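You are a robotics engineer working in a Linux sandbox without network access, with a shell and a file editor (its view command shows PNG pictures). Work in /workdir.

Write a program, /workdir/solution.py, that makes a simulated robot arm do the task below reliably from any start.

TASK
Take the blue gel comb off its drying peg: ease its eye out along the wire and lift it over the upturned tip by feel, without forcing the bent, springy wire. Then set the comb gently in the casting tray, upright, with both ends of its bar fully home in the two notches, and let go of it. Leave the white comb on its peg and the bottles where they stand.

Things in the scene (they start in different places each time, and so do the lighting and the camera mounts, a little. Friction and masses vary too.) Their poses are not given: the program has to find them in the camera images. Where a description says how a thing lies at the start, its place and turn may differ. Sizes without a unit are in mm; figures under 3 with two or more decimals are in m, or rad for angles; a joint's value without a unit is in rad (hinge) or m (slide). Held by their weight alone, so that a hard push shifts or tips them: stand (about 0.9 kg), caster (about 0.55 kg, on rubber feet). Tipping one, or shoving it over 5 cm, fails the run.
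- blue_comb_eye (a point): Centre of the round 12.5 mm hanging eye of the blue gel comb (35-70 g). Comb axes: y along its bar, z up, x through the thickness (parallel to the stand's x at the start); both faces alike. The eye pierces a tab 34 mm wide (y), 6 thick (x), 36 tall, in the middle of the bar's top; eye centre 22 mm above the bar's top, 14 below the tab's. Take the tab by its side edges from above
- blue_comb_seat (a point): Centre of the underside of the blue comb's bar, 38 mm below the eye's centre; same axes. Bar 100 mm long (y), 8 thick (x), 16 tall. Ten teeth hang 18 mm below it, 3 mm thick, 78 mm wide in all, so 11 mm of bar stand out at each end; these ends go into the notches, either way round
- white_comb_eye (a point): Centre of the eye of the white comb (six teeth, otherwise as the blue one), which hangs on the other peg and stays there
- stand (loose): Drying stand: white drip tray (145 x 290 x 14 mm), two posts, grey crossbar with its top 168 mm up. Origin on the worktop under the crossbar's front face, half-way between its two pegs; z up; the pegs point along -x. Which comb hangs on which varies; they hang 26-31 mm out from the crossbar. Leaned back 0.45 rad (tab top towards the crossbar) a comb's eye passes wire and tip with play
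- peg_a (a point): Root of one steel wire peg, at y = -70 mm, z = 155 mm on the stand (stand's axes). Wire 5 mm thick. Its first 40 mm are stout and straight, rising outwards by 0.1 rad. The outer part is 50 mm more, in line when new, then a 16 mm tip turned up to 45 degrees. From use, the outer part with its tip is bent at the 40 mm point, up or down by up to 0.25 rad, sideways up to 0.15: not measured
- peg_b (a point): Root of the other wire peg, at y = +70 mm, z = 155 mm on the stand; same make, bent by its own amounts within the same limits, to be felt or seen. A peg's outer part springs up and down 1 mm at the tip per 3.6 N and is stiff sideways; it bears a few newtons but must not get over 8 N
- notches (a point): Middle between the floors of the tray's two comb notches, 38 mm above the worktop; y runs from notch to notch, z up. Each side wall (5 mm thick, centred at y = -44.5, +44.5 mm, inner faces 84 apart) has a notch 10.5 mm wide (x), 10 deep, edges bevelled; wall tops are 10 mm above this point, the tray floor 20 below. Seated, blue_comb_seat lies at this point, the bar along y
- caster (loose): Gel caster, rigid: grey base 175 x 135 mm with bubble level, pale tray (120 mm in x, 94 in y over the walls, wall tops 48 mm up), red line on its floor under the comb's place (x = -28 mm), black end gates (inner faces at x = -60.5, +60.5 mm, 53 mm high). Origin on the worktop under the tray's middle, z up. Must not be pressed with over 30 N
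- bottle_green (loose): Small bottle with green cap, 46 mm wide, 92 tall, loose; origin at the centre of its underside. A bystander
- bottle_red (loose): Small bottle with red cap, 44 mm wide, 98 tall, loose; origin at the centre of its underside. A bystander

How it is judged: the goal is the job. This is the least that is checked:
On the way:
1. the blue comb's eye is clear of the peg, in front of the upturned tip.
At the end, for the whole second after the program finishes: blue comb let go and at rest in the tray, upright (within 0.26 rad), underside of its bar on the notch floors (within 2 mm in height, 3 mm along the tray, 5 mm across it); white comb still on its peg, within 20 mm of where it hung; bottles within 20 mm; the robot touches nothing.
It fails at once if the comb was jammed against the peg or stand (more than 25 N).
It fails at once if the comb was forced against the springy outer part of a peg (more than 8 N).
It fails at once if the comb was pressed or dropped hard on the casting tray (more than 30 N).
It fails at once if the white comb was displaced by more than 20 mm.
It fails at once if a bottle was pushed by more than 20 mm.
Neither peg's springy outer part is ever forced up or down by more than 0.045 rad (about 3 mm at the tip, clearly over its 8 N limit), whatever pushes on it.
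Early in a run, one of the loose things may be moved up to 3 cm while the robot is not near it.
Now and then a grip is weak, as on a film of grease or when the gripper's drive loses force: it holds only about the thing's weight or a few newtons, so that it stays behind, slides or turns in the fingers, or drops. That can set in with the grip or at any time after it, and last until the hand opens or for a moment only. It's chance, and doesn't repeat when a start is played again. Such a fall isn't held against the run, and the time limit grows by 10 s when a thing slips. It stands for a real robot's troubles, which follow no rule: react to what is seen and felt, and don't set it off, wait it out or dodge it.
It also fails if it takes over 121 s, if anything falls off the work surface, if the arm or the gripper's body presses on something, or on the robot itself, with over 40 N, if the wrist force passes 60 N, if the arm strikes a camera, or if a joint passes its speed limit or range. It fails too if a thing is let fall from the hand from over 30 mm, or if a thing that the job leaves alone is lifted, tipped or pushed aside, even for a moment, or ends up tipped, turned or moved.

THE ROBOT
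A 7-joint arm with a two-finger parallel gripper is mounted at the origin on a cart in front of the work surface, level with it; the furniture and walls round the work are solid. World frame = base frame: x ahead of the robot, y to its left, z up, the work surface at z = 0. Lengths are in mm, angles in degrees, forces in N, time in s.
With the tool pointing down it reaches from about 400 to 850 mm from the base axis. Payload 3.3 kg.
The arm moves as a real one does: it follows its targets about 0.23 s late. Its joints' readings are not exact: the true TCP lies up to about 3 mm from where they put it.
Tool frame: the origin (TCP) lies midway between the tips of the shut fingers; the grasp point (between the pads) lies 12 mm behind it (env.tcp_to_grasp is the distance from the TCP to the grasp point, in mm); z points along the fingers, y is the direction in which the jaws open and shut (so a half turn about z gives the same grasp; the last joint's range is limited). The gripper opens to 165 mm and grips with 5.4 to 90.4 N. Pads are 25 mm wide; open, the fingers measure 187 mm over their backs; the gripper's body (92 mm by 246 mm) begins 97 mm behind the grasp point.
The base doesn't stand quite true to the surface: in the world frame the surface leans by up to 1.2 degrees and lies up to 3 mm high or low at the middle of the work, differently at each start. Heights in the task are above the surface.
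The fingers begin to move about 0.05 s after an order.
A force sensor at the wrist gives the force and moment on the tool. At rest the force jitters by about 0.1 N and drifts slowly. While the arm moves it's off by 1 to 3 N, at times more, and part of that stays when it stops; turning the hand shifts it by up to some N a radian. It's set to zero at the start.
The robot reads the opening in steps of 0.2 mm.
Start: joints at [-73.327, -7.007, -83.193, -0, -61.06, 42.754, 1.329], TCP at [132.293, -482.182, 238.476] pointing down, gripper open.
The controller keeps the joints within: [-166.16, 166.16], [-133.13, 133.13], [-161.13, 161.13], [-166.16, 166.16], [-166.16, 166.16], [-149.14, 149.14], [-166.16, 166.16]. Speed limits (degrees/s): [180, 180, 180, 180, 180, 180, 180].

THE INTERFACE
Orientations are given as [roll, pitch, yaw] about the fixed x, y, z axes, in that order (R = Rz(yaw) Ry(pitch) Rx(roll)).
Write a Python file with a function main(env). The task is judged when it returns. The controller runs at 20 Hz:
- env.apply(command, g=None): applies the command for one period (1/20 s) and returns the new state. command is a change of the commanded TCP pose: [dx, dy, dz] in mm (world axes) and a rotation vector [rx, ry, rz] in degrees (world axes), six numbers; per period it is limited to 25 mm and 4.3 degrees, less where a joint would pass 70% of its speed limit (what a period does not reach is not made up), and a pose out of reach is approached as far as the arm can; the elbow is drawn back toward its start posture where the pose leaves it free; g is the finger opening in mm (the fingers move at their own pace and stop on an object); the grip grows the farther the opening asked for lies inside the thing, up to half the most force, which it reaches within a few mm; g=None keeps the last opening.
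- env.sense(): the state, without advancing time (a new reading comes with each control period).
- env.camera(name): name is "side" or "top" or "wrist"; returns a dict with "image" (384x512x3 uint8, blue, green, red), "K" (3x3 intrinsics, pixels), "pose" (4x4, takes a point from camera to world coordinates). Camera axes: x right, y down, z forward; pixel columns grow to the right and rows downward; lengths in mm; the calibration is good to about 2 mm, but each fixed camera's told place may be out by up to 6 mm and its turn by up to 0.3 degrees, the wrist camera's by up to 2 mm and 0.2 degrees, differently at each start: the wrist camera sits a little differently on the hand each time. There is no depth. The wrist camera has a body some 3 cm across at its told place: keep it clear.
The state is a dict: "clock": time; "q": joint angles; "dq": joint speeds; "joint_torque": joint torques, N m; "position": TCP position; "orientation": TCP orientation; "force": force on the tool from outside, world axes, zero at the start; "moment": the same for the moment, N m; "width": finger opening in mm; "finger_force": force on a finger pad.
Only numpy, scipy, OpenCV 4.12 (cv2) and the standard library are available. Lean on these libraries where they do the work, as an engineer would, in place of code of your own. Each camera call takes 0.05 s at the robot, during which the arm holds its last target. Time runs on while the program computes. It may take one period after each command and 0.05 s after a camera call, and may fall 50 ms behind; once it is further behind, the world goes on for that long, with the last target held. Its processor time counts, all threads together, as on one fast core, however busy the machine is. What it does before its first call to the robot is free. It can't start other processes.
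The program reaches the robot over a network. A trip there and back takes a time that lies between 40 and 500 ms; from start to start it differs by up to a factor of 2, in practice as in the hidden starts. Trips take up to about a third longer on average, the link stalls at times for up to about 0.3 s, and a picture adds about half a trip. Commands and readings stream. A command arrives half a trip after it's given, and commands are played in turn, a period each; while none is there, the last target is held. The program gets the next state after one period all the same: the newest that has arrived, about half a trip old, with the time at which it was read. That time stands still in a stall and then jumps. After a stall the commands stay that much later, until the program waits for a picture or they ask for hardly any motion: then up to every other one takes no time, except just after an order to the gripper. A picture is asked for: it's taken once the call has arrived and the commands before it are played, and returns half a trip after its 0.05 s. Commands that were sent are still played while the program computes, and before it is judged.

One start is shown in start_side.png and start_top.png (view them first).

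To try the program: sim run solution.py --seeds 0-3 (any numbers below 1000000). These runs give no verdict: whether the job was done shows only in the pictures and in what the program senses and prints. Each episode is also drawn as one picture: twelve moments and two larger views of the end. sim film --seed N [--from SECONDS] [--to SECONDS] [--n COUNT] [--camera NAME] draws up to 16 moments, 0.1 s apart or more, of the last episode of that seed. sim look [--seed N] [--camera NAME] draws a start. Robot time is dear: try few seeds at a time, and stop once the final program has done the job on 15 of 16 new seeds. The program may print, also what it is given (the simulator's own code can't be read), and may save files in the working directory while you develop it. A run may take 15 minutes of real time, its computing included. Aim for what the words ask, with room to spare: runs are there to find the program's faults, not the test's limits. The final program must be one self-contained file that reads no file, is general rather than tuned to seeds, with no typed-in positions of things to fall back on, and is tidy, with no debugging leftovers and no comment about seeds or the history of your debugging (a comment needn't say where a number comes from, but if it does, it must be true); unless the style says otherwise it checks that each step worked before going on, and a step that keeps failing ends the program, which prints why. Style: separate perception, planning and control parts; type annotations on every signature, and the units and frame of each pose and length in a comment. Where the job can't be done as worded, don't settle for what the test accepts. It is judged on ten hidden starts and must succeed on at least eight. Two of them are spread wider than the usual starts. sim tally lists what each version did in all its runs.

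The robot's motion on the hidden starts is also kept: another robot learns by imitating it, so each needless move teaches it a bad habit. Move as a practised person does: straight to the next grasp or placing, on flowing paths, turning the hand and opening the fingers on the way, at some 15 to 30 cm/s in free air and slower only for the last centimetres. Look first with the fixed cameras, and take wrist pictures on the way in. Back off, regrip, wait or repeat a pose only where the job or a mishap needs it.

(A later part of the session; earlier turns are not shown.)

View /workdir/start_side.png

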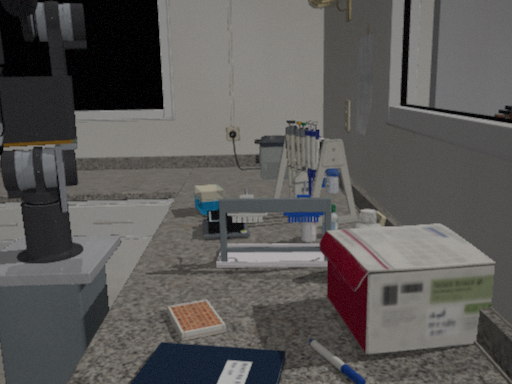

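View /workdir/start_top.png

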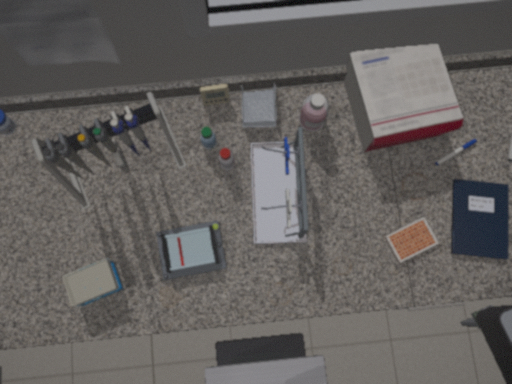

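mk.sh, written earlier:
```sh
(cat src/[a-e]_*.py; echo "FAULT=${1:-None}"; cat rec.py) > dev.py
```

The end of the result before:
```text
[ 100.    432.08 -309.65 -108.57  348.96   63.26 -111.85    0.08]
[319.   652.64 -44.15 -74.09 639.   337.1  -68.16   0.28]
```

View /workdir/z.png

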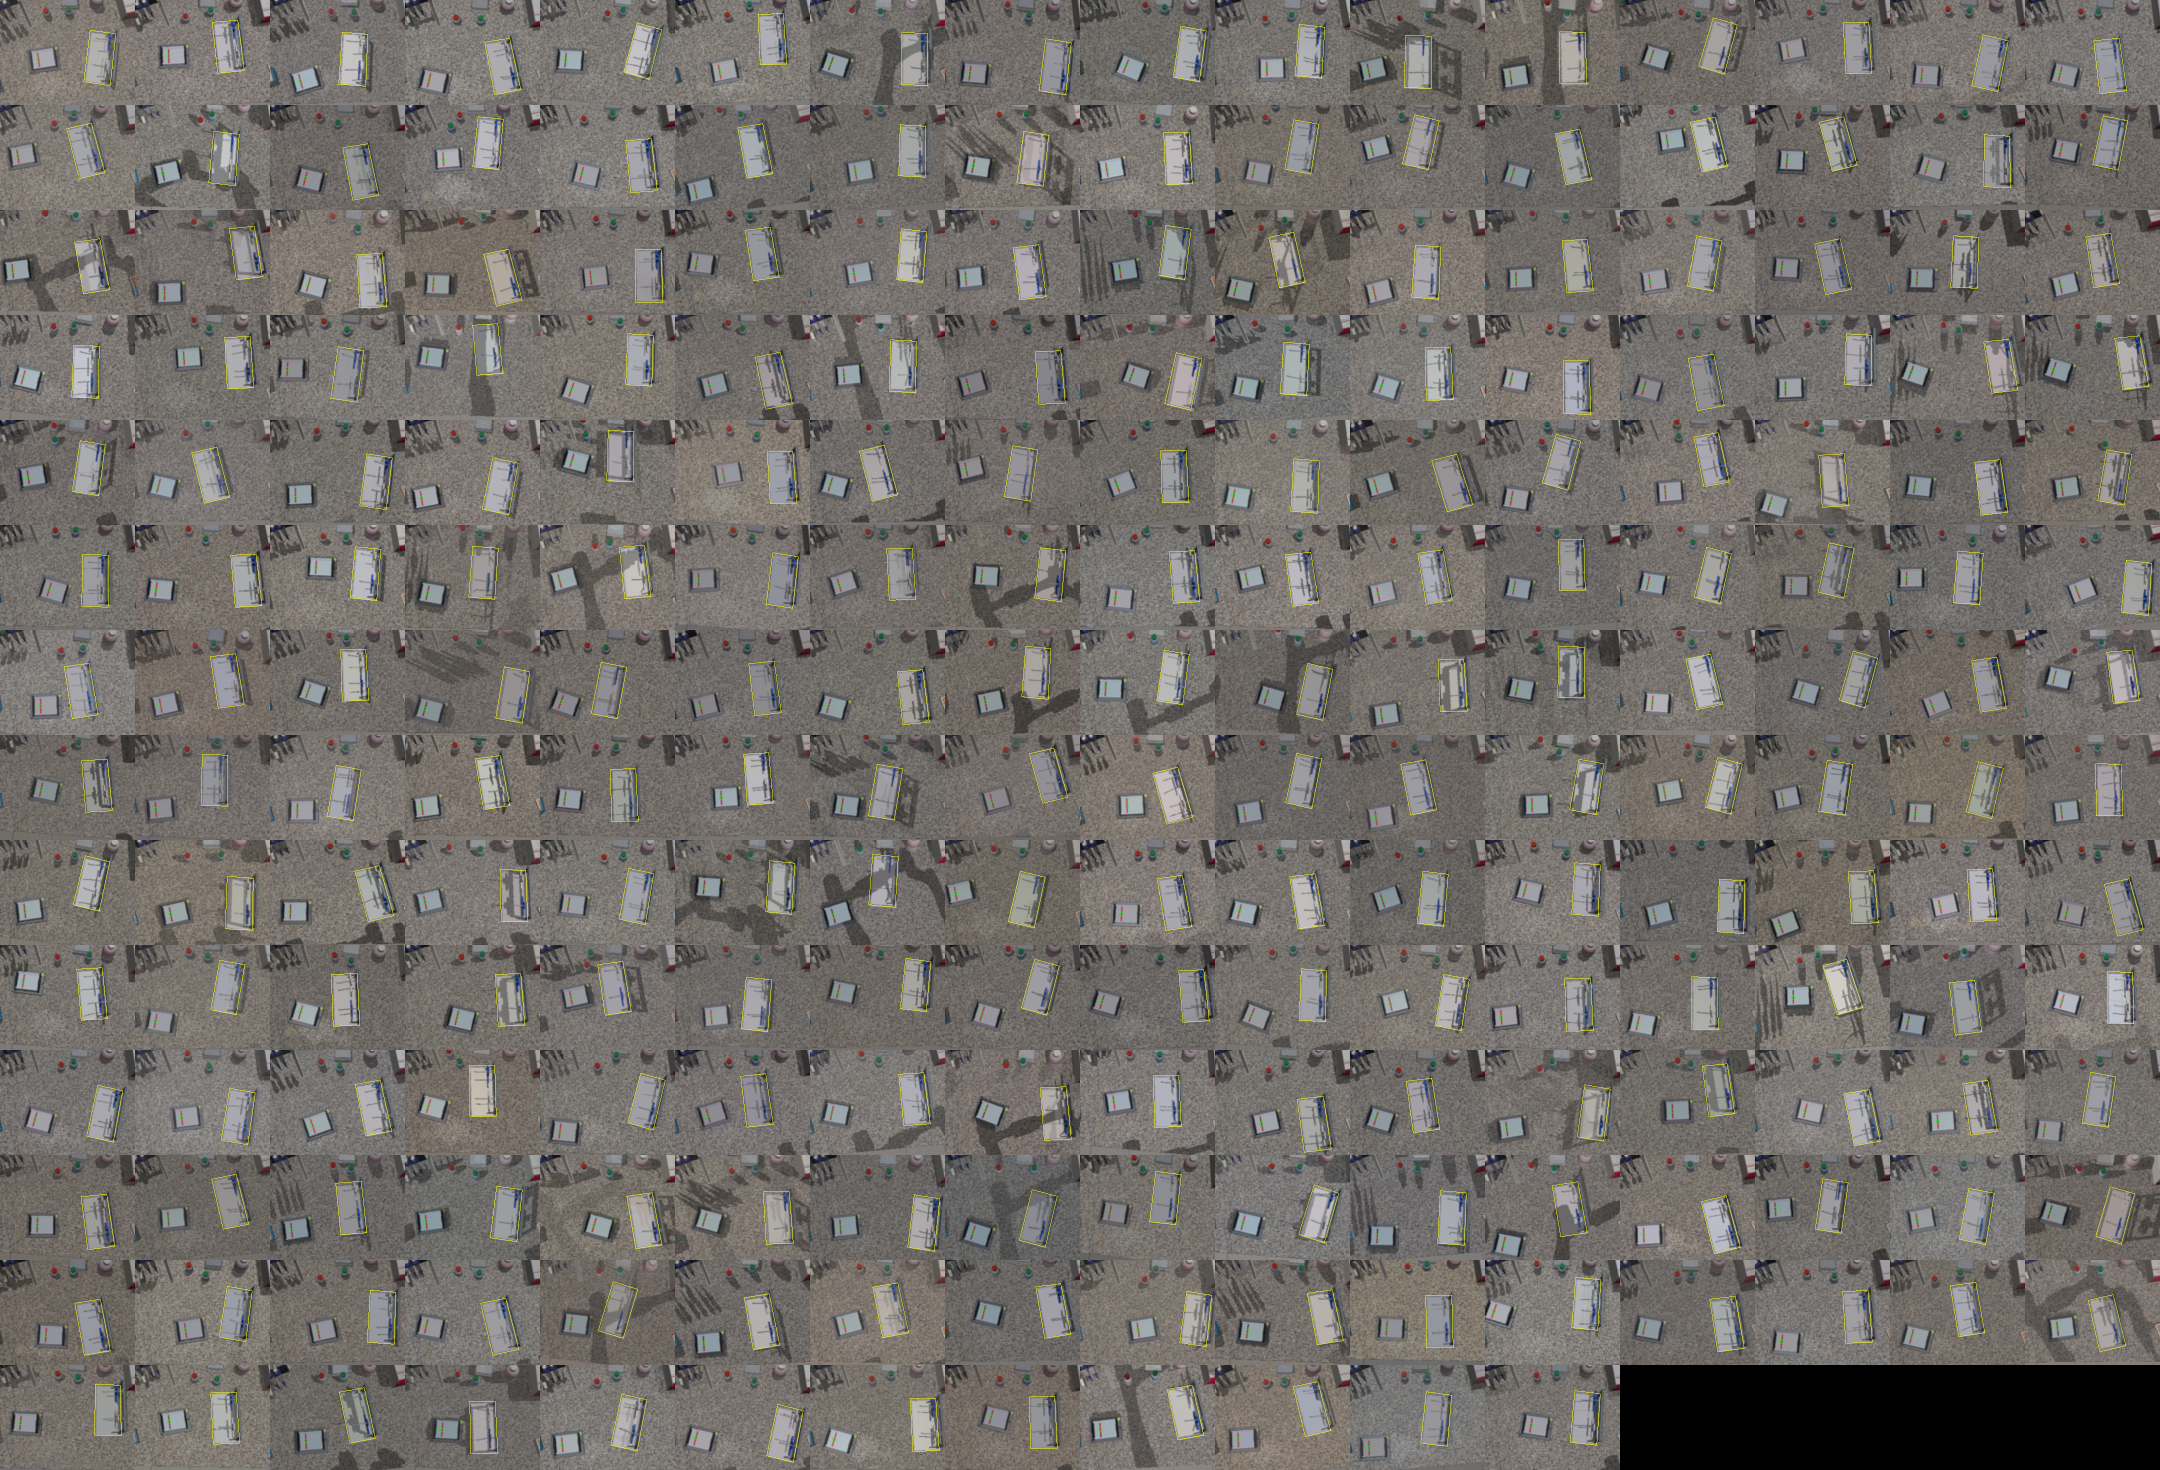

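```bash
cd /workdir; cat mk.sh; wc -l src/*; cat src/a_head.py src/b_perc.py
```

```bash
cd /workdir; cat src/c_plan.py src/d_arm.py
```

```bash
cd /workdir; cat src/e_task.py; cat rec.py; sim tally
```

```text
(cat src/[a-e]_*.py; echo "FAULT=${1:-None}"; cat rec.py) > dev.py
  151 src/a_head.py
  497 src/b_perc.py
  292 src/c_plan.py
  110 src/d_arm.py
  291 src/e_task.py
 1341 total
"""Take the blue gel comb off its drying peg and seat it in the casting tray.

Units: mm, rad, N, s, unless a name or comment says otherwise.
A pose is a 4x4 matrix that takes points from the named frame to the world (= robot base) frame.
Frames:
  tool   origin at the TCP, z along the fingers, y along the jaws' travel
  comb   origin at the eye's centre, y along the bar, z up, -x towards the peg's tip
  peg    origin at the wire's root, axes as the stand's (the wire points along -x)
  notch  origin midway between the notch floors, y from notch to notch, z up
"""
from __future__ import annotations

from dataclasses import dataclass
from functools import cache
from itertools import product
from typing import Any, Iterator, Sequence

import cv2
import numpy as np
from scipy.interpolate import BPoly, CubicSpline
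from scipy.ndimage import gaussian_filter1d, map_coordinates
from scipy.optimize import least_squares
from scipy.spatial.transform import Rotation

Array = np.ndarray
cv2.setNumThreads(1)

# ----------------------------------------------------------------------------------------------
# Geometry
# ----------------------------------------------------------------------------------------------

# The comb's boxes as (lowest corner, highest corner); comb frame, mm.
TAB = ((-3.0, -17.0, -22.0), (3.0, 17.0, 14.0))
BAR = ((-4.0, -50.0, -38.0), (4.0, 50.0, -22.0))
TEETH = ((-1.5, -39.0, -56.0), (1.5, 39.0, -38.0))
COMB = (BAR, TAB, TEETH)
TAB_WIDTH = 34.0           # mm
TOOTH_PITCH = 8.0          # mm
SEAT_BELOW_EYE = 38.0      # mm
EYE_PLAY = 3.75            # mm between the wire's axis and the eye's centre when they touch

WIRE_RADIUS = 2.5          # mm
WIRE_LENGTHS = (40.0, 50.0, 16.0)   # mm: stout part, outer part, tip
WIRE_RISE = 0.1            # rad, stout part above the horizontal
TIP_RISE = np.pi / 4       # rad, tip of an unbent wire above the horizontal
PEG_HEIGHT = 155.0         # mm above the worktop
PEG_OFFSET = 70.0          # mm from the stand's middle
CROSSBAR_ABOVE_PEG = 13.0  # mm
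HANG_DISTANCE = 28.5       # mm from the crossbar, middle of the range
EYE_HEIGHT = 154.0         # mm above the worktop, hanging

NOTCH_HEIGHT = 38.0        # mm above the worktop
NOTCH_DEPTH = 10.0         # mm
RED_LINE = ((-3.8, -39.75, -20.0), (3.8, 39.75, -20.0))   # as pictures show it; notch frame, mm

UP = np.array([0.0, 0.0, 1.0])


class StepFailed(Exception):
    """A step did not work and cannot be mended; the message says why."""


def pose_of(position: Sequence[float], roll: float = 0.0, pitch: float = 0.0,
            yaw: float = 0.0) -> Array:
    """Pose from a position (mm) and angles about the fixed x, y, z axes (rad)."""
    pose = np.eye(4)
    pose[:3, :3] = Rotation.from_euler("xyz", [roll, pitch, yaw]).as_matrix()
    pose[:3, 3] = position
    return pose


def small_pose(change: Array) -> Array:
    """Pose from a translation (mm) followed by a rotation vector (rad), six numbers."""
    pose = np.eye(4)
    pose[:3, :3] = cv2.Rodrigues(np.array(change[3:6], float))[0]
    pose[:3, 3] = change[:3]
    return pose


def shifted(pose: Array, offset: Array) -> Array:
    """The pose moved by an offset (world axes, mm)."""
    moved = pose.copy()
    moved[:3, 3] += offset
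    return moved


def transform(pose: Array, points: Array) -> Array:
    """Points (..., 3; mm) taken from the pose's frame to its parent frame."""
    return np.asarray(points) @ pose[:3, :3].T + pose[:3, 3]


def unit(vectors: Array) -> Array:
    """Vectors scaled to length one along the last axis."""
    return vectors / np.maximum(np.linalg.norm(vectors, axis=-1, keepdims=True), 1e-9)


def wrapped(angle: float) -> float:
    """The same angle (rad) between -pi and pi."""
    return (angle + np.pi) % (2.0 * np.pi) - np.pi


def yaw_of(pose: Array) -> float:
    """Heading (rad) of a pose, read from its y axis so that leaning does not change it."""
    return float(np.arctan2(-pose[0, 1], pose[1, 1]))


def turn_between(start: Array, end: Array) -> Array:
    """Rotation vector (world axes, rad) that turns one pose into the other."""
    return Rotation.from_matrix(end[:3, :3] @ start[:3, :3].T).as_rotvec()


@cache
def corners_of(box: Sequence[Sequence[float]]) -> Array:
    """The distinct corners (n, 3) of a box, in the box's frame and units."""
    return np.unique(np.array(np.meshgrid(*zip(*box))).reshape(3, -1).T, axis=0)


def wire_points(bend_up: float, bend_side: float) -> Array:
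    """Root, bend, knee and end (4, 3; peg frame, mm) of a wire bent by two angles (rad)."""
    rise = np.array([WIRE_RISE, WIRE_RISE + bend_up, TIP_RISE + bend_up])
    side = np.array([0.0, bend_side, bend_side])
    along = np.c_[-np.cos(rise) * np.cos(side), np.cos(rise) * np.sin(side), np.sin(rise)]
    return np.vstack([np.zeros(3), np.cumsum(along * np.c_[list(WIRE_LENGTHS)], axis=0)])


def along_wire(points: Array, stations: Array) -> tuple[Array, Array]:
    """Places (mm) and directions on a wire at distances from its root, continued past its ends."""
    starts = np.r_[0.0, np.cumsum(WIRE_LENGTHS[:2])]
    part = np.clip(np.searchsorted(starts, stations, side="right") - 1, 0, 2)
    directions = unit(np.diff(points, axis=0))[part]
    return points[part] + directions * (stations - starts[part])[:, None], directions


@dataclass
class Peg:
    """A measured peg."""
    pose: Array        # peg frame -> world, mm
    bend_up: float     # rad
    bend_side: float   # rad

    def points(self) -> Array:
        """Root, bend, knee and end of the wire; world, mm."""
        return transform(self.pose, wire_points(self.bend_up, self.bend_side))

    def nearest(self, point: Array) -> tuple[float, float]:
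        """Station (mm from the root) nearest to a world point, and the distance to it (mm)."""
        stations = np.arange(0.0, sum(WIRE_LENGTHS), 0.2)
        gaps = np.linalg.norm(along_wire(self.points(), stations)[0] - point, axis=1)
        return float(stations[gaps.argmin()]), float(gaps.min())


# ----------------------------------------------------------------------------------------------
# Perception
# ----------------------------------------------------------------------------------------------

# The wrist camera's told pose in the tool frame (mm, rad).
CAMERA_IN_TOOL = pose_of((-72.23, 10.13, -210.60), *np.radians([-12.711, -0.028, -89.933]))
# The four holes of the plate on the hand, as a camera exactly at its told pose sees them
# (camera frame, mm), and the plate's outline in that camera's picture (pixels).
PLATE_HOLES = np.array([[2.10, -3.57, 80.32], [18.10, -3.58, 80.32],
                        [2.09, 12.09, 77.07], [18.09, 12.09, 77.07]])
PLATE_OUTLINE = np.array([[234, 140], [382, 140], [392, 300], [234, 300]])
HAND_BODY_ROW = 272        # pixels; the hand fills the picture below this row


@dataclass
class View:
    """A picture with its calibration."""
    image: Array   # rows x columns x (blue, green, red), float32
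    K: Array       # intrinsics, pixels
    pose: Array    # camera frame -> world, mm
    free: Array    # rows x columns; False where the hand hides the scene
    tool: Array    # tool frame -> world when a wrist picture was taken, mm

    def project(self, points: Array) -> Array:
        """World points (..., 3; mm) to pixels (..., 2)."""
        seen = (points - self.pose[:3, 3]) @ self.pose[:3, :3] @ self.K.T
        return seen[..., :2] / seen[..., 2:]

    def on_level(self, pixels: Array, height: float) -> Array:
        """World points (n, 3; mm) where the pixels' rays meet the level z = height."""
        rays = np.c_[pixels, np.ones(len(pixels))] @ np.linalg.inv(self.K).T @ self.pose[:3, :3].T
        return self.pose[:3, 3] + rays * (height - self.pose[2, 3]) / rays[:, 2:]

    def sees(self, pixels: Array) -> Array:
        """Whether pixels (..., 2) lie in the picture and clear of the hand."""
        return sample(self.free.astype(np.float32), pixels) > 0.99

    def twisted(self, angle: float) -> View:
        """The same picture, taken with the hand turned about its z by an angle (rad)."""
        tool = self.tool @ small_pose(np.array([0.0, 0.0, 0.0, 0.0, 0.0, angle]))
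        return View(self.image, self.K, tool @ np.linalg.inv(self.tool) @ self.pose, self.free, tool)

    def hue(self, channel: int) -> Array:
        """Percent by which blue (channel 0) or red (2) outweighs the other of the two."""
        own, other = self.image[..., channel], self.image[..., 2 - channel]
        return cv2.GaussianBlur(100.0 * (own - other) / (own + other + 20.0), (0, 0), 0.6)

    def cover(self, channel: int) -> Array:
        """Grey levels that are high and even on a blue (channel 0) or red (2) thing, lit or not."""
        return cv2.GaussianBlur(0.2 * self.image[..., channel] - self.image[..., 2 - channel], (0, 0), 0.6)

    def coloured(self, channel: int) -> Array:
        """Mask of the pixels that are strongly blue (channel 0) or red (channel 2)."""
        others = np.delete(self.image, channel, axis=2).max(axis=2)
        own = self.image[..., channel]
        return (own - others > 0.25 * (own + 15.0)) & self.free


def sample(image: Array, pixels: Array) -> Array:
    """Values of a one-channel image at pixels (..., 2); zero outside it."""
    return map_coordinates(image, [pixels[..., 1], pixels[..., 0]], order=1)


def fixed_view(shot: dict[str, Any]) -> View:
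    """View from a fixed camera's picture."""
    image = shot["image"].astype(np.float32)
    return View(image, shot["K"], shot["pose"], np.ones(image.shape[:2], bool), np.eye(4))


def find_plate_holes(image: Array, expected: Array) -> Array:
    """Centres (4, 2; pixels) of the plate's dark holes near the expected pixels."""
    grey = cv2.GaussianBlur(image.mean(axis=2), (0, 0), 0.7)
    plate = cv2.morphologyEx(grey, cv2.MORPH_CLOSE,
                             cv2.getStructuringElement(cv2.MORPH_ELLIPSE, (19, 19)))
    dark = 1.0 - grey / (plate + 1.0)
    spots = cv2.GaussianBlur(dark, (0, 0), 3.0)
    expected, reach = expected.round().astype(int), 16
    votes = sum(spots[v - reach:v + reach + 1, u - reach:u + reach + 1] for u, v in expected)
    shift = np.array(np.unravel_index(votes.argmax(), votes.shape))[::-1] - reach
    rows, columns = np.mgrid[-10:11, -10:11]
    centres = []
    for u, v in expected + shift:
        weight = np.clip((dark[v - 10:v + 11, u - 10:u + 11] - 0.15) / 0.2, 1e-6, 1.0)
        weight *= rows ** 2 + columns ** 2 < 90
        centres.append([u + np.average(columns, weights=weight),
                        v + np.average(rows, weights=weight)])
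    return np.array(centres)


def measure_mount(shot: dict[str, Any]) -> Array:
    """The wrist camera's true frame in its told frame (mm), from the holes in the hand's plate."""
    def holes(change: Array) -> Array:
        seen = transform(np.linalg.inv(small_pose(change)), PLATE_HOLES) @ shot["K"].T
        return seen[:, :2] / seen[:, 2:]

    found = find_plate_holes(shot["image"].astype(np.float32), holes(np.zeros(6)))
    spread = np.array([1.0, 1.0, 1.0, 0.002, 0.002, 0.002])   # mm, rad
    fit = least_squares(lambda x: np.r_[(holes(x * spread) - found).ravel() / 0.2, x],
                        np.zeros(6), loss="soft_l1")
    return small_pose(fit.x * spread)


def wrist_view(shot: dict[str, Any], mount: Array, opening: float) -> View:
    """View from a wrist picture, given the measured mount and the fingers' opening (mm)."""
    image = shot["image"].astype(np.float32)
    tool = shot["pose"] @ np.linalg.inv(CAMERA_IN_TOOL)
    view = View(image, shot["K"], shot["pose"] @ mount, np.ones(image.shape[:2], bool), tool)
    hand = np.zeros(image.shape[:2], np.uint8)
    hand[HAND_BODY_ROW:] = 1
    plate_shift = -mount[:2, 3] * view.K[0, 0] / PLATE_HOLES[0, 2]
    cv2.fillConvexPoly(hand, (PLATE_OUTLINE + plate_shift).round().astype(np.int32), 1)
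    for side in (-1.0, 1.0):
        finger = corners_of(((-14.0, opening / 2 - 1.5, -100.0), (14.0, opening / 2 + 12.0, 1.0)))
        pixels = view.project(transform(tool, finger * [1.0, side, 1.0]))
        cv2.fillConvexPoly(hand, cv2.convexHull(pixels.round().astype(np.int32)), 1)
    view.free = hand == 0
    return view


@dataclass
class Edges:
    """Model points on edges, and where the picture shows those edges."""
    points: Array    # (n, 3) model frame, mm
    normals: Array   # (n, 2) across the edge in the picture
    found: Array     # (n, 2) pixels
    sought: int      # number of points that should have been visible

    def misses(self, view: View, pose: Array) -> Array:
        """Distances (pixels) from the posed model's edges to the found ones."""
        return np.sum((view.project(transform(pose, self.points)) - self.found) * self.normals, 1)


def peak_offsets(scores: Array, offsets: Array) -> tuple[Array, Array]:
    """For each row of scores, the interpolated offset of its highest inner peak, and its height."""
    left, middle, right = scores[:, :-2], scores[:, 1:-1], scores[:, 2:]
    peaks = np.where((middle >= left) & (middle >= right), middle, 0.0)
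    at = np.arange(len(scores)), peaks.argmax(axis=1)
    fraction = 0.5 * (right[at] - left[at]) / np.maximum(2 * middle[at] - left[at] - right[at], 1e-6)
    return offsets[at[1] + 1] + np.clip(fraction, -1, 1) * (offsets[1] - offsets[0]), peaks[at]


def find_edges(view: View, feature: Array, pose: Array, points: Array, normals: Array,
               reach: float, least_step: float) -> Edges:
    """Look up to `reach` pixels along the normals for the steepest fall of a feature image."""
    pixels = view.project(transform(pose, points))
    seen = view.sees(pixels + 2.0 * normals) & view.sees(pixels - 2.0 * normals)
    points, normals, pixels = points[seen], normals[seen], pixels[seen]
    offsets = np.arange(-reach - 1.0, reach + 1.1, 0.5)
    probes = pixels[:, None] + offsets[:, None] * normals[:, None]
    step = 0.75 * normals[:, None]
    fall = (sample(feature, probes - step) - sample(feature, probes + step)) * view.sees(probes)
    best, height = peak_offsets(fall, offsets)
    good = height > least_step
    return Edges(points[good], normals[good], (pixels + best[:, None] * normals)[good], len(points))


def outline(view: View, pose: Array, boxes: Sequence[Any]) -> tuple[Array, Array]:
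    """Points (model frame, mm) on the silhouette of posed boxes, with outward picture normals."""
    hulls, points, normals, owners = [], [], [], []
    for number, box in enumerate(boxes):
        corners = corners_of(box)
        pixels = view.project(transform(pose, corners)).astype(np.float32)
        order = cv2.convexHull(pixels, returnPoints=False).ravel()
        hulls.append(pixels[order])
        for a, b in zip(order, np.roll(order, -1)):
            span = pixels[b] - pixels[a]
            length = np.linalg.norm(span)
            count = int(min(length / 1.5, 4.0 + length / 3.5))   # closer together on short edges
< truncated lines 327-397 >
....
    Also returns the match, which is the higher the better."""
    corners = view.project(transform(pose, np.vstack([corners_of(box) for box in boxes])))
    origin = np.floor(corners.min(axis=0)) - 6
    size = np.ceil(corners.max(axis=0) - origin).astype(int) + 6
    shape = silhouette(view, pose, boxes, origin, size)
    margin = int(reach * view.K[0, 0] / np.linalg.norm(pose[:3, 3] - view.pose[:3, 3])) + 1
    votes = np.where(colour, 1.0, np.where(view.free, -1.0, 0.0)).astype(np.float32)
    window = cv2.warpAffine(votes, np.c_[np.eye(2), margin - origin], tuple(size + 2 * margin))
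    _, match, _, place = cv2.minMaxLoc(cv2.matchTemplate(window, shape, cv2.TM_CCORR))
    middle = transform(pose, np.mean(boxes[0], axis=0))
    target = view.on_level(view.project(middle[None]) + np.array(place) - margin, middle[2])[0]
    return shifted(pose, target - middle), match


def long_blobs(view: View, channel: int, height: float) -> Iterator[tuple[Array, float, float]]:
    """Coloured blobs laid on the level z = height: pose (y along the blob), length, width (mm)."""
    mask = cv2.morphologyEx(view.coloured(channel).astype(np.uint8), cv2.MORPH_CLOSE, np.ones((3, 3)))
    _, labels, stats, _ = cv2.connectedComponentsWithStats(mask)
    for label in np.flatnonzero(stats[1:, cv2.CC_STAT_AREA] >= 15) + 1:
        points = view.on_level(np.argwhere(labels == label)[:, ::-1], height)
        variances, axes = np.linalg.eigh(np.cov(points[:, :2].T))
        width, length = np.sqrt(12.0 * np.maximum(variances, 0.0))
        yield pose_of(points.mean(axis=0), yaw=np.arctan2(-axes[0, 1], axes[1, 1])), length, width


def patch_mean(view: View, image: Array, pose: Array, box: Sequence[Sequence[float]]) -> float:
    """Mean of a one-channel image over a level patch (pose's frame, mm)."""
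    (x0, y0, z), (x1, y1, _) = box
    grid = np.stack(np.meshgrid(np.arange(x0, x1, 3.0), np.arange(y0, y1, 3.0), [z]), axis=-1)
    return float(sample(image, view.project(transform(pose, grid))).mean())


def plain_places(view: View) -> Array:
    """One where the picture is pale and smooth, unlike the speckled worktop; zero elsewhere."""
    grey = np.log(cv2.GaussianBlur(view.image.mean(axis=2), (0, 0), 0.7) + 10.0)
    rough = cv2.morphologyEx(grey, cv2.MORPH_GRADIENT, np.ones((3, 3), np.uint8))
    return ((rough < 0.06) & (grey > np.median(grey))).astype(np.float32)


def spot_hanging_comb(top: View) -> tuple[Array, float] | None:
    """Rough pose of the blue comb from above, and the y (comb frame, mm) of the stand's middle.
    The comb is a blue bar with the plain drip tray before it and the cool grey crossbar behind."""
    plain, hue = plain_places(top), top.hue(0)
    cool = np.clip((hue - np.median(hue)) / 8.0, 0.0, 1.0)
    best, best_score = None, 0.15
    for blob, length, width in long_blobs(top, 0, EYE_HEIGHT - 25.0):
        if not (35.0 < length < 130.0 and width < 30.0):
            continue
        start = best_start(top, 0, (BAR, TAB), [blob @ pose_of((0.0, 0.0, 25.0))], 30.0)
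        fit = fit_outline([top], 0, (BAR, TAB), start, (10.0, 10.0, 0.1, 1e-3, 1e-3, 0.2), (4.0, 3.0, 2.5))
        for half_turn, middle in product((0.0, np.pi), (-PEG_OFFSET, PEG_OFFSET)):
            pose = fit.pose @ pose_of((0.0, 0.0, 0.0), yaw=half_turn)
            near, far = middle - 130.0, middle + 130.0
            tray = patch_mean(top, plain, pose, ((-80.0, near, -145.0), (0.0, far, -145.0)))
            crossbar = patch_mean(top, cool, pose, ((24.0, near, 14.0), (44.0, far, 14.0)))
            score = np.sqrt(tray * crossbar * fit.support)
            if score > best_score:
                best, best_score = (pose @ pose_of((0.0, 0.0, 0.0), pitch=WIRE_RISE / 2), middle), score
    return best


def spot_notches(top: View, heading: float) -> Array | None:
    """Rough notch pose from above, from the red line on the tray's pale floor; of the two ways
    round, the one nearer to the heading (rad)."""
    plain, best, best_score = plain_places(top), None, 0.1
    for blob, length, width in long_blobs(top, 2, NOTCH_HEIGHT + RED_LINE[0][2]):
        if 50.0 < length < 100.0 and width < 16.0:
            score = patch_mean(top, plain, blob, ((-30.0, -35.0, 0.0), (30.0, 35.0, 0.0)))
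            if score > best_score:
                best, best_score = blob, score
    if best is None:
        return None
    half_turn = np.pi if np.cos(yaw_of(best) - heading) < 0 else 0.0
    return best @ pose_of((0.0, 0.0, -RED_LINE[0][2]), yaw=half_turn)


def best_start(view: View, channel: int, boxes: Sequence[Any], guesses: Sequence[Array],
               reach: float) -> Array:
    """Of several poses, each moved level by up to `reach` mm, the one that best covers the colour."""
    colour = view.coloured(channel)
    return max((slide_onto(view, colour, boxes, guess, reach) for guess in guesses),
               key=lambda match: match[1])[0]


def headings(pose: Array, turns: Sequence[float]) -> list[Array]:
    """The pose turned about the vertical through its origin by each of the turns (rad)."""
    return [pose_of(pose[:3, 3], yaw=turn) @ shifted(pose, -pose[:3, 3]) for turn in turns]


def locate_comb(views: Sequence[View], guess: Array, reach: float, twist_spread: float = 0.0) -> Fit:
    """The comb's pose from wrist views; it lies within `reach` mm of the guess."""
    start = best_start(views[-1], 0, COMB, headings(guess, (0.0, -0.08, 0.08, -0.16, 0.16)), reach)
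    return fit_outline(views, 0, COMB, start, (8.0, 8.0, 4.0, 0.03, 0.1, 0.1),
                       (10.0, 5.0, 3.0, 2.0, 2.0, 1.5), twist_spread)


def locate_notches(view: View, guess: Array) -> Fit:
    """The notch pose from a wrist view of the red line."""
    start = best_start(view, 2, (RED_LINE,), headings(guess, np.arange(-0.24, 0.25, 0.08)), 60.0)
    return fit_outline([view], 2, (RED_LINE,), start, (8.0, 8.0, 5.0, 1e-3, 1e-3, 0.1),
                       (6.0, 3.0, 2.0, 1.5))


def locate_held_comb(view: View, grip: Array) -> Array:
    """The comb's pose in the tool frame, from the end of its bar that shows beside a finger.
    `grip` is that pose as last known; it is kept if the picture tells nothing better."""
    def refine(start: Array, slide: float, turn: float) -> Fit:
        return fit_outline([view], 0, COMB, view.tool @ start, (2.0, 0.5, slide, 0.003, turn, 0.005),
                           (5.0, 3.0, 2.0, 1.5))

    fit = refine(grip, 0.3, 0.01)
    moved = np.linalg.norm(fit.pose[:3, 3] - transform(view.tool, grip[:3, 3]))
    if fit.support < 0.55 or moved > 3.0:
        origin, size = np.array([150, 100]), np.array([110, HAND_BODY_ROW - 100])
        window = np.s_[origin[1]:origin[1] + size[1], origin[0]:origin[0] + size[0]]
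        blue, free = view.coloured(0)[window], view.free[window]

        def mismatch(slip: tuple[float, float, float]) -> float:
            shape = silhouette(view, view.tool @ slipped(grip, *slip), COMB, origin, size) > 0
            return np.sum((shape & free) != blue) + np.sum((np.array(slip) / [1.0, 2.5, 0.15]) ** 2)

        slips = product(np.arange(-9.0, 10.0, 1.5), np.arange(-8.0, 23.0, 4.0), np.arange(-0.9, 0.95, 0.1))
        slip = min(slips, key=mismatch)
        if mismatch(slip) < mismatch((0.0, 0.0, 0.0)) - 0.4 * blue.sum():
            fit = refine(slipped(grip, *slip), 3.0, 0.1)
    return np.linalg.inv(view.tool) @ fit.pose if fit.support > 0.45 and fit.count >= 8 else grip


def slipped(grip: Array, sideways: float, outwards: float, turn: float) -> Array:
    """The comb's pose in the tool frame after sliding along the tool's x and z (mm) and turning
    about the jaws' axis (rad)."""
    return shifted(grip @ pose_of((0.0, 0.0, 0.0), pitch=turn), np.array([sideways, 0.0, outwards]))


def blue_near(view: View, place: Array, radius: float) -> Array:
    """Mask of the blue pixels within `radius` mm of a place (world, mm), on its level."""
    mask = view.coloured(0)
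    rows, columns = np.nonzero(mask)
    far = np.linalg.norm(view.on_level(np.c_[columns, rows], place[2]) - place, axis=1) > radius
    mask[rows[far], columns[far]] = False
    return mask


def spot_lost_comb(top: View, first_top: View, hung: Array, lost_at: Array) -> Array | None:
    """Rough place (world, mm) of the comb: the blue near where it was lost, leaving out other
    things that were blue at the start, when the comb was at `hung` (world, mm)."""
    others = first_top.coloured(0) & ~blue_near(first_top, hung, 80.0)
    level = np.r_[lost_at[:2], NOTCH_HEIGHT]
    new = blue_near(top, level, 300.0) & (cv2.dilate(others.astype(np.uint8), np.ones((7, 7))) == 0)
    _, density, _, pixel = cv2.minMaxLoc(cv2.GaussianBlur(new.astype(np.float32), (0, 0), 10.0))
    return top.on_level(np.array([pixel]), level[2])[0] if density > 0.02 else None


def locate_lost_comb(views: Sequence[View], place: Array) -> Fit | None:
    """The comb's pose, whichever way it hangs or lies, from two wrist views of a place (world, mm)."""
    masks = [blue_near(view, place, 130.0) for view in views]
    if min(mask.sum() for mask in masks) < 150:
        return None
    pixels = [np.argwhere(mask)[:, ::-1] for mask in masks]
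    centre = least_squares(lambda point: np.concatenate(
        [view.project(point) - blob.mean(axis=0) for view, blob in zip(views, pixels)]), place).x
    along = np.linalg.eigh(np.cov(views[-1].on_level(pixels[-1], centre[2])[:, :2].T))[1][:, 1]
    starts = [slide_onto(views[-1], masks[-1], COMB, pose @ pose_of((0.0, 0.0, 26.0)), 20.0)
              for pitch in np.arange(-4, 5) * np.pi / 6
              for pose in headings(pose_of(centre, pitch=pitch, yaw=np.arctan2(-along[0], along[1])),
                                   (-0.3, -0.15, 0.0, 0.15, 0.3))]
    fits = [fit_outline(views, 0, COMB, start, (15.0, 15.0, 15.0, 0.2, 0.4, 0.2),
                        (14.0, 10.0, 6.0, 4.0, 3.0, 2.0, 1.5))
            for start, _ in sorted(starts, key=lambda match: -match[1])[:8]]
    return max(fits, key=lambda fit: fit.support * np.sqrt(fit.count))


def shows_wire(view: View, comb: Array) -> bool:
    """Whether the view takes in the outer part of the wire that the comb hangs on."""
    wire = [[x, y, 10.0] for x in (-15.0, -40.0, -65.0) for y in (-8.0, 8.0)]
    return bool(view.sees(view.project(transform(pose_of(comb[:3, 3], yaw=yaw_of(comb)), wire))).all())


class WireImage:
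    """How much the places of one view look like the middle of the wire."""

    def __init__(self, view: View, peg: Array) -> None:
        """`peg` is the peg's rough pose (world, mm)."""
        self.view = view
        middle = transform(peg, [-65.0, 0.0, 6.0])
        across = unit(np.cross(peg[:3, 0], middle - view.pose[:3, 3]))
        self.radius = np.diff(view.project(np.array([middle, middle + WIRE_RADIUS * across])), axis=0)[0]
        self.normal = unit(self.radius)
        smooth = cv2.GaussianBlur(view.image, (0, 0), sigmaX=0.5, sigmaY=1.5)
        slope = sum(self.normal[k] * cv2.Sobel(smooth, cv2.CV_32F, 1 - k, k, scale=0.125)
                    for k in (0, 1))
        strength = np.linalg.norm(slope, axis=2) / view.image[view.free].mean()
        self.edge = np.log1p(strength / 0.03) * view.free

    def score(self, pixels: Array) -> Array:
        """High where edges lie one wire radius to both sides of the pixels (..., 2), and none
        just beyond."""
        left, right, *beyond = (sample(self.edge, pixels + side * offset) for offset in
                                (self.radius, self.radius + 3.0 * self.normal) for side in (-1.0, 1.0))
        return np.sqrt(left * right) / 2 + (left + right - sum(beyond)) / 4


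def measure_peg(views: Sequence[View], comb: Array) -> tuple[Peg, float]:
    """Shape and pose of the wire that the comb hangs on, from two wrist views taken from
    opposite sides of it. Also returns the share of the wire confirmed in the poorer view."""
    level = pose_of(transform(comb, [0.0, 0.0, EYE_PLAY]), yaw=yaw_of(comb))

    def peg_of(x: Array) -> Peg:
        # x: bend up, bend sideways (rad), distance out, shift in y and z (mm), turn (rad), and
        # for each view how far the wire's shading seems to displace it (pixels)
        pose = level @ small_pose(np.array([0.0, x[3], x[4], 0.0, 0.0, x[5]]))
        root = transform(pose, [x[2], 0.0, -x[2] * np.tan(WIRE_RISE)])
        return Peg(shifted(pose, root - pose[:3, 3]), x[0], x[1])

    prior = np.array([0.0, 0.0, HANG_DISTANCE, 0.0, 0.0, 0.0, 0.0, 0.0])
    spread = np.array([0.3, 0.2, 2.5, 0.15, 0.15, 0.01, 0.3, 0.3])
    images = [WireImage(view, peg_of(prior).pose) for view in views]
    stations = np.r_[8.0:18.0:2.0, 40.0:89.0:2.0, 92.0:105.0:1.5]

    grid = [(up, side) for up in np.arange(-0.32, 0.33, 0.02) for side in np.arange(-0.2, 0.21, 0.01)]
    shapes = np.array([along_wire(wire_points(*bends), stations)[0] for bends in grid])
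    shapes = transform(peg_of(prior).pose, shapes)
    scores = sum(image.score(image.view.project(shapes)).sum(axis=1) for image in images)
    x = np.r_[grid[int(scores.argmax())], prior[2:]]

    crossbar = np.array([[0.0, side * y, CROSSBAR_ABOVE_PEG]
                         for side in (-1, 1) for y in np.arange(14.0, 55.0, 3.0)])
    shades = [-cv2.GaussianBlur(np.log(view.image.mean(axis=2) + 10.0), (0, 0), 0.7) for view in views]

    def wire_pixels(x: Array, view: View) -> Array:
        return view.project(along_wire(peg_of(x).points(), stations)[0])

    def wire_misses(x: Array) -> list[Array]:
        return [((wire_pixels(x, image.view) - pixels) @ image.normal + bias)[good]
                for image, (pixels, good), bias in zip(images, middles, x[6:])]

    def residuals(x: Array) -> Array:
        pose = peg_of(x).pose
        bar_misses = [edge.misses(view, pose) for edge, view in zip(bar_edges, views)]
        return np.r_[soften(np.concatenate(wire_misses(x) + bar_misses), 0.5) / 0.5,
                     (x - prior) / spread]

    for reach in (2.0, 1.5, 1.5):
        offsets = np.arange(-reach - 0.5, reach + 0.6, 0.5)
        middles, bar_edges, pose = [], [], peg_of(x).pose
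        for image, shade in zip(images, shades):
            pixels = wire_pixels(x, image.view)
            best, height = peak_offsets(image.score(pixels[:, None] + offsets[:, None] * image.normal),
                                        offsets)
            middles.append((pixels + best[:, None] * image.normal, height > 0.2))
            inward = unit(np.diff(image.view.project(transform(pose, [[0, 0, 13], [5, 0, 13]])), axis=0))
            bar_edges.append(find_edges(image.view, shade, pose, crossbar,
                                        np.repeat(inward, len(crossbar), axis=0), 2.5 * reach, 0.04))
        x = least_squares(residuals, x, x_scale=spread, max_nfev=8, xtol=1e-3, ftol=1e-3).x
    support = min(np.sum(np.abs(miss) < 0.8) for miss in wire_misses(x)) / len(stations)
    return peg_of(x), float(support)
```

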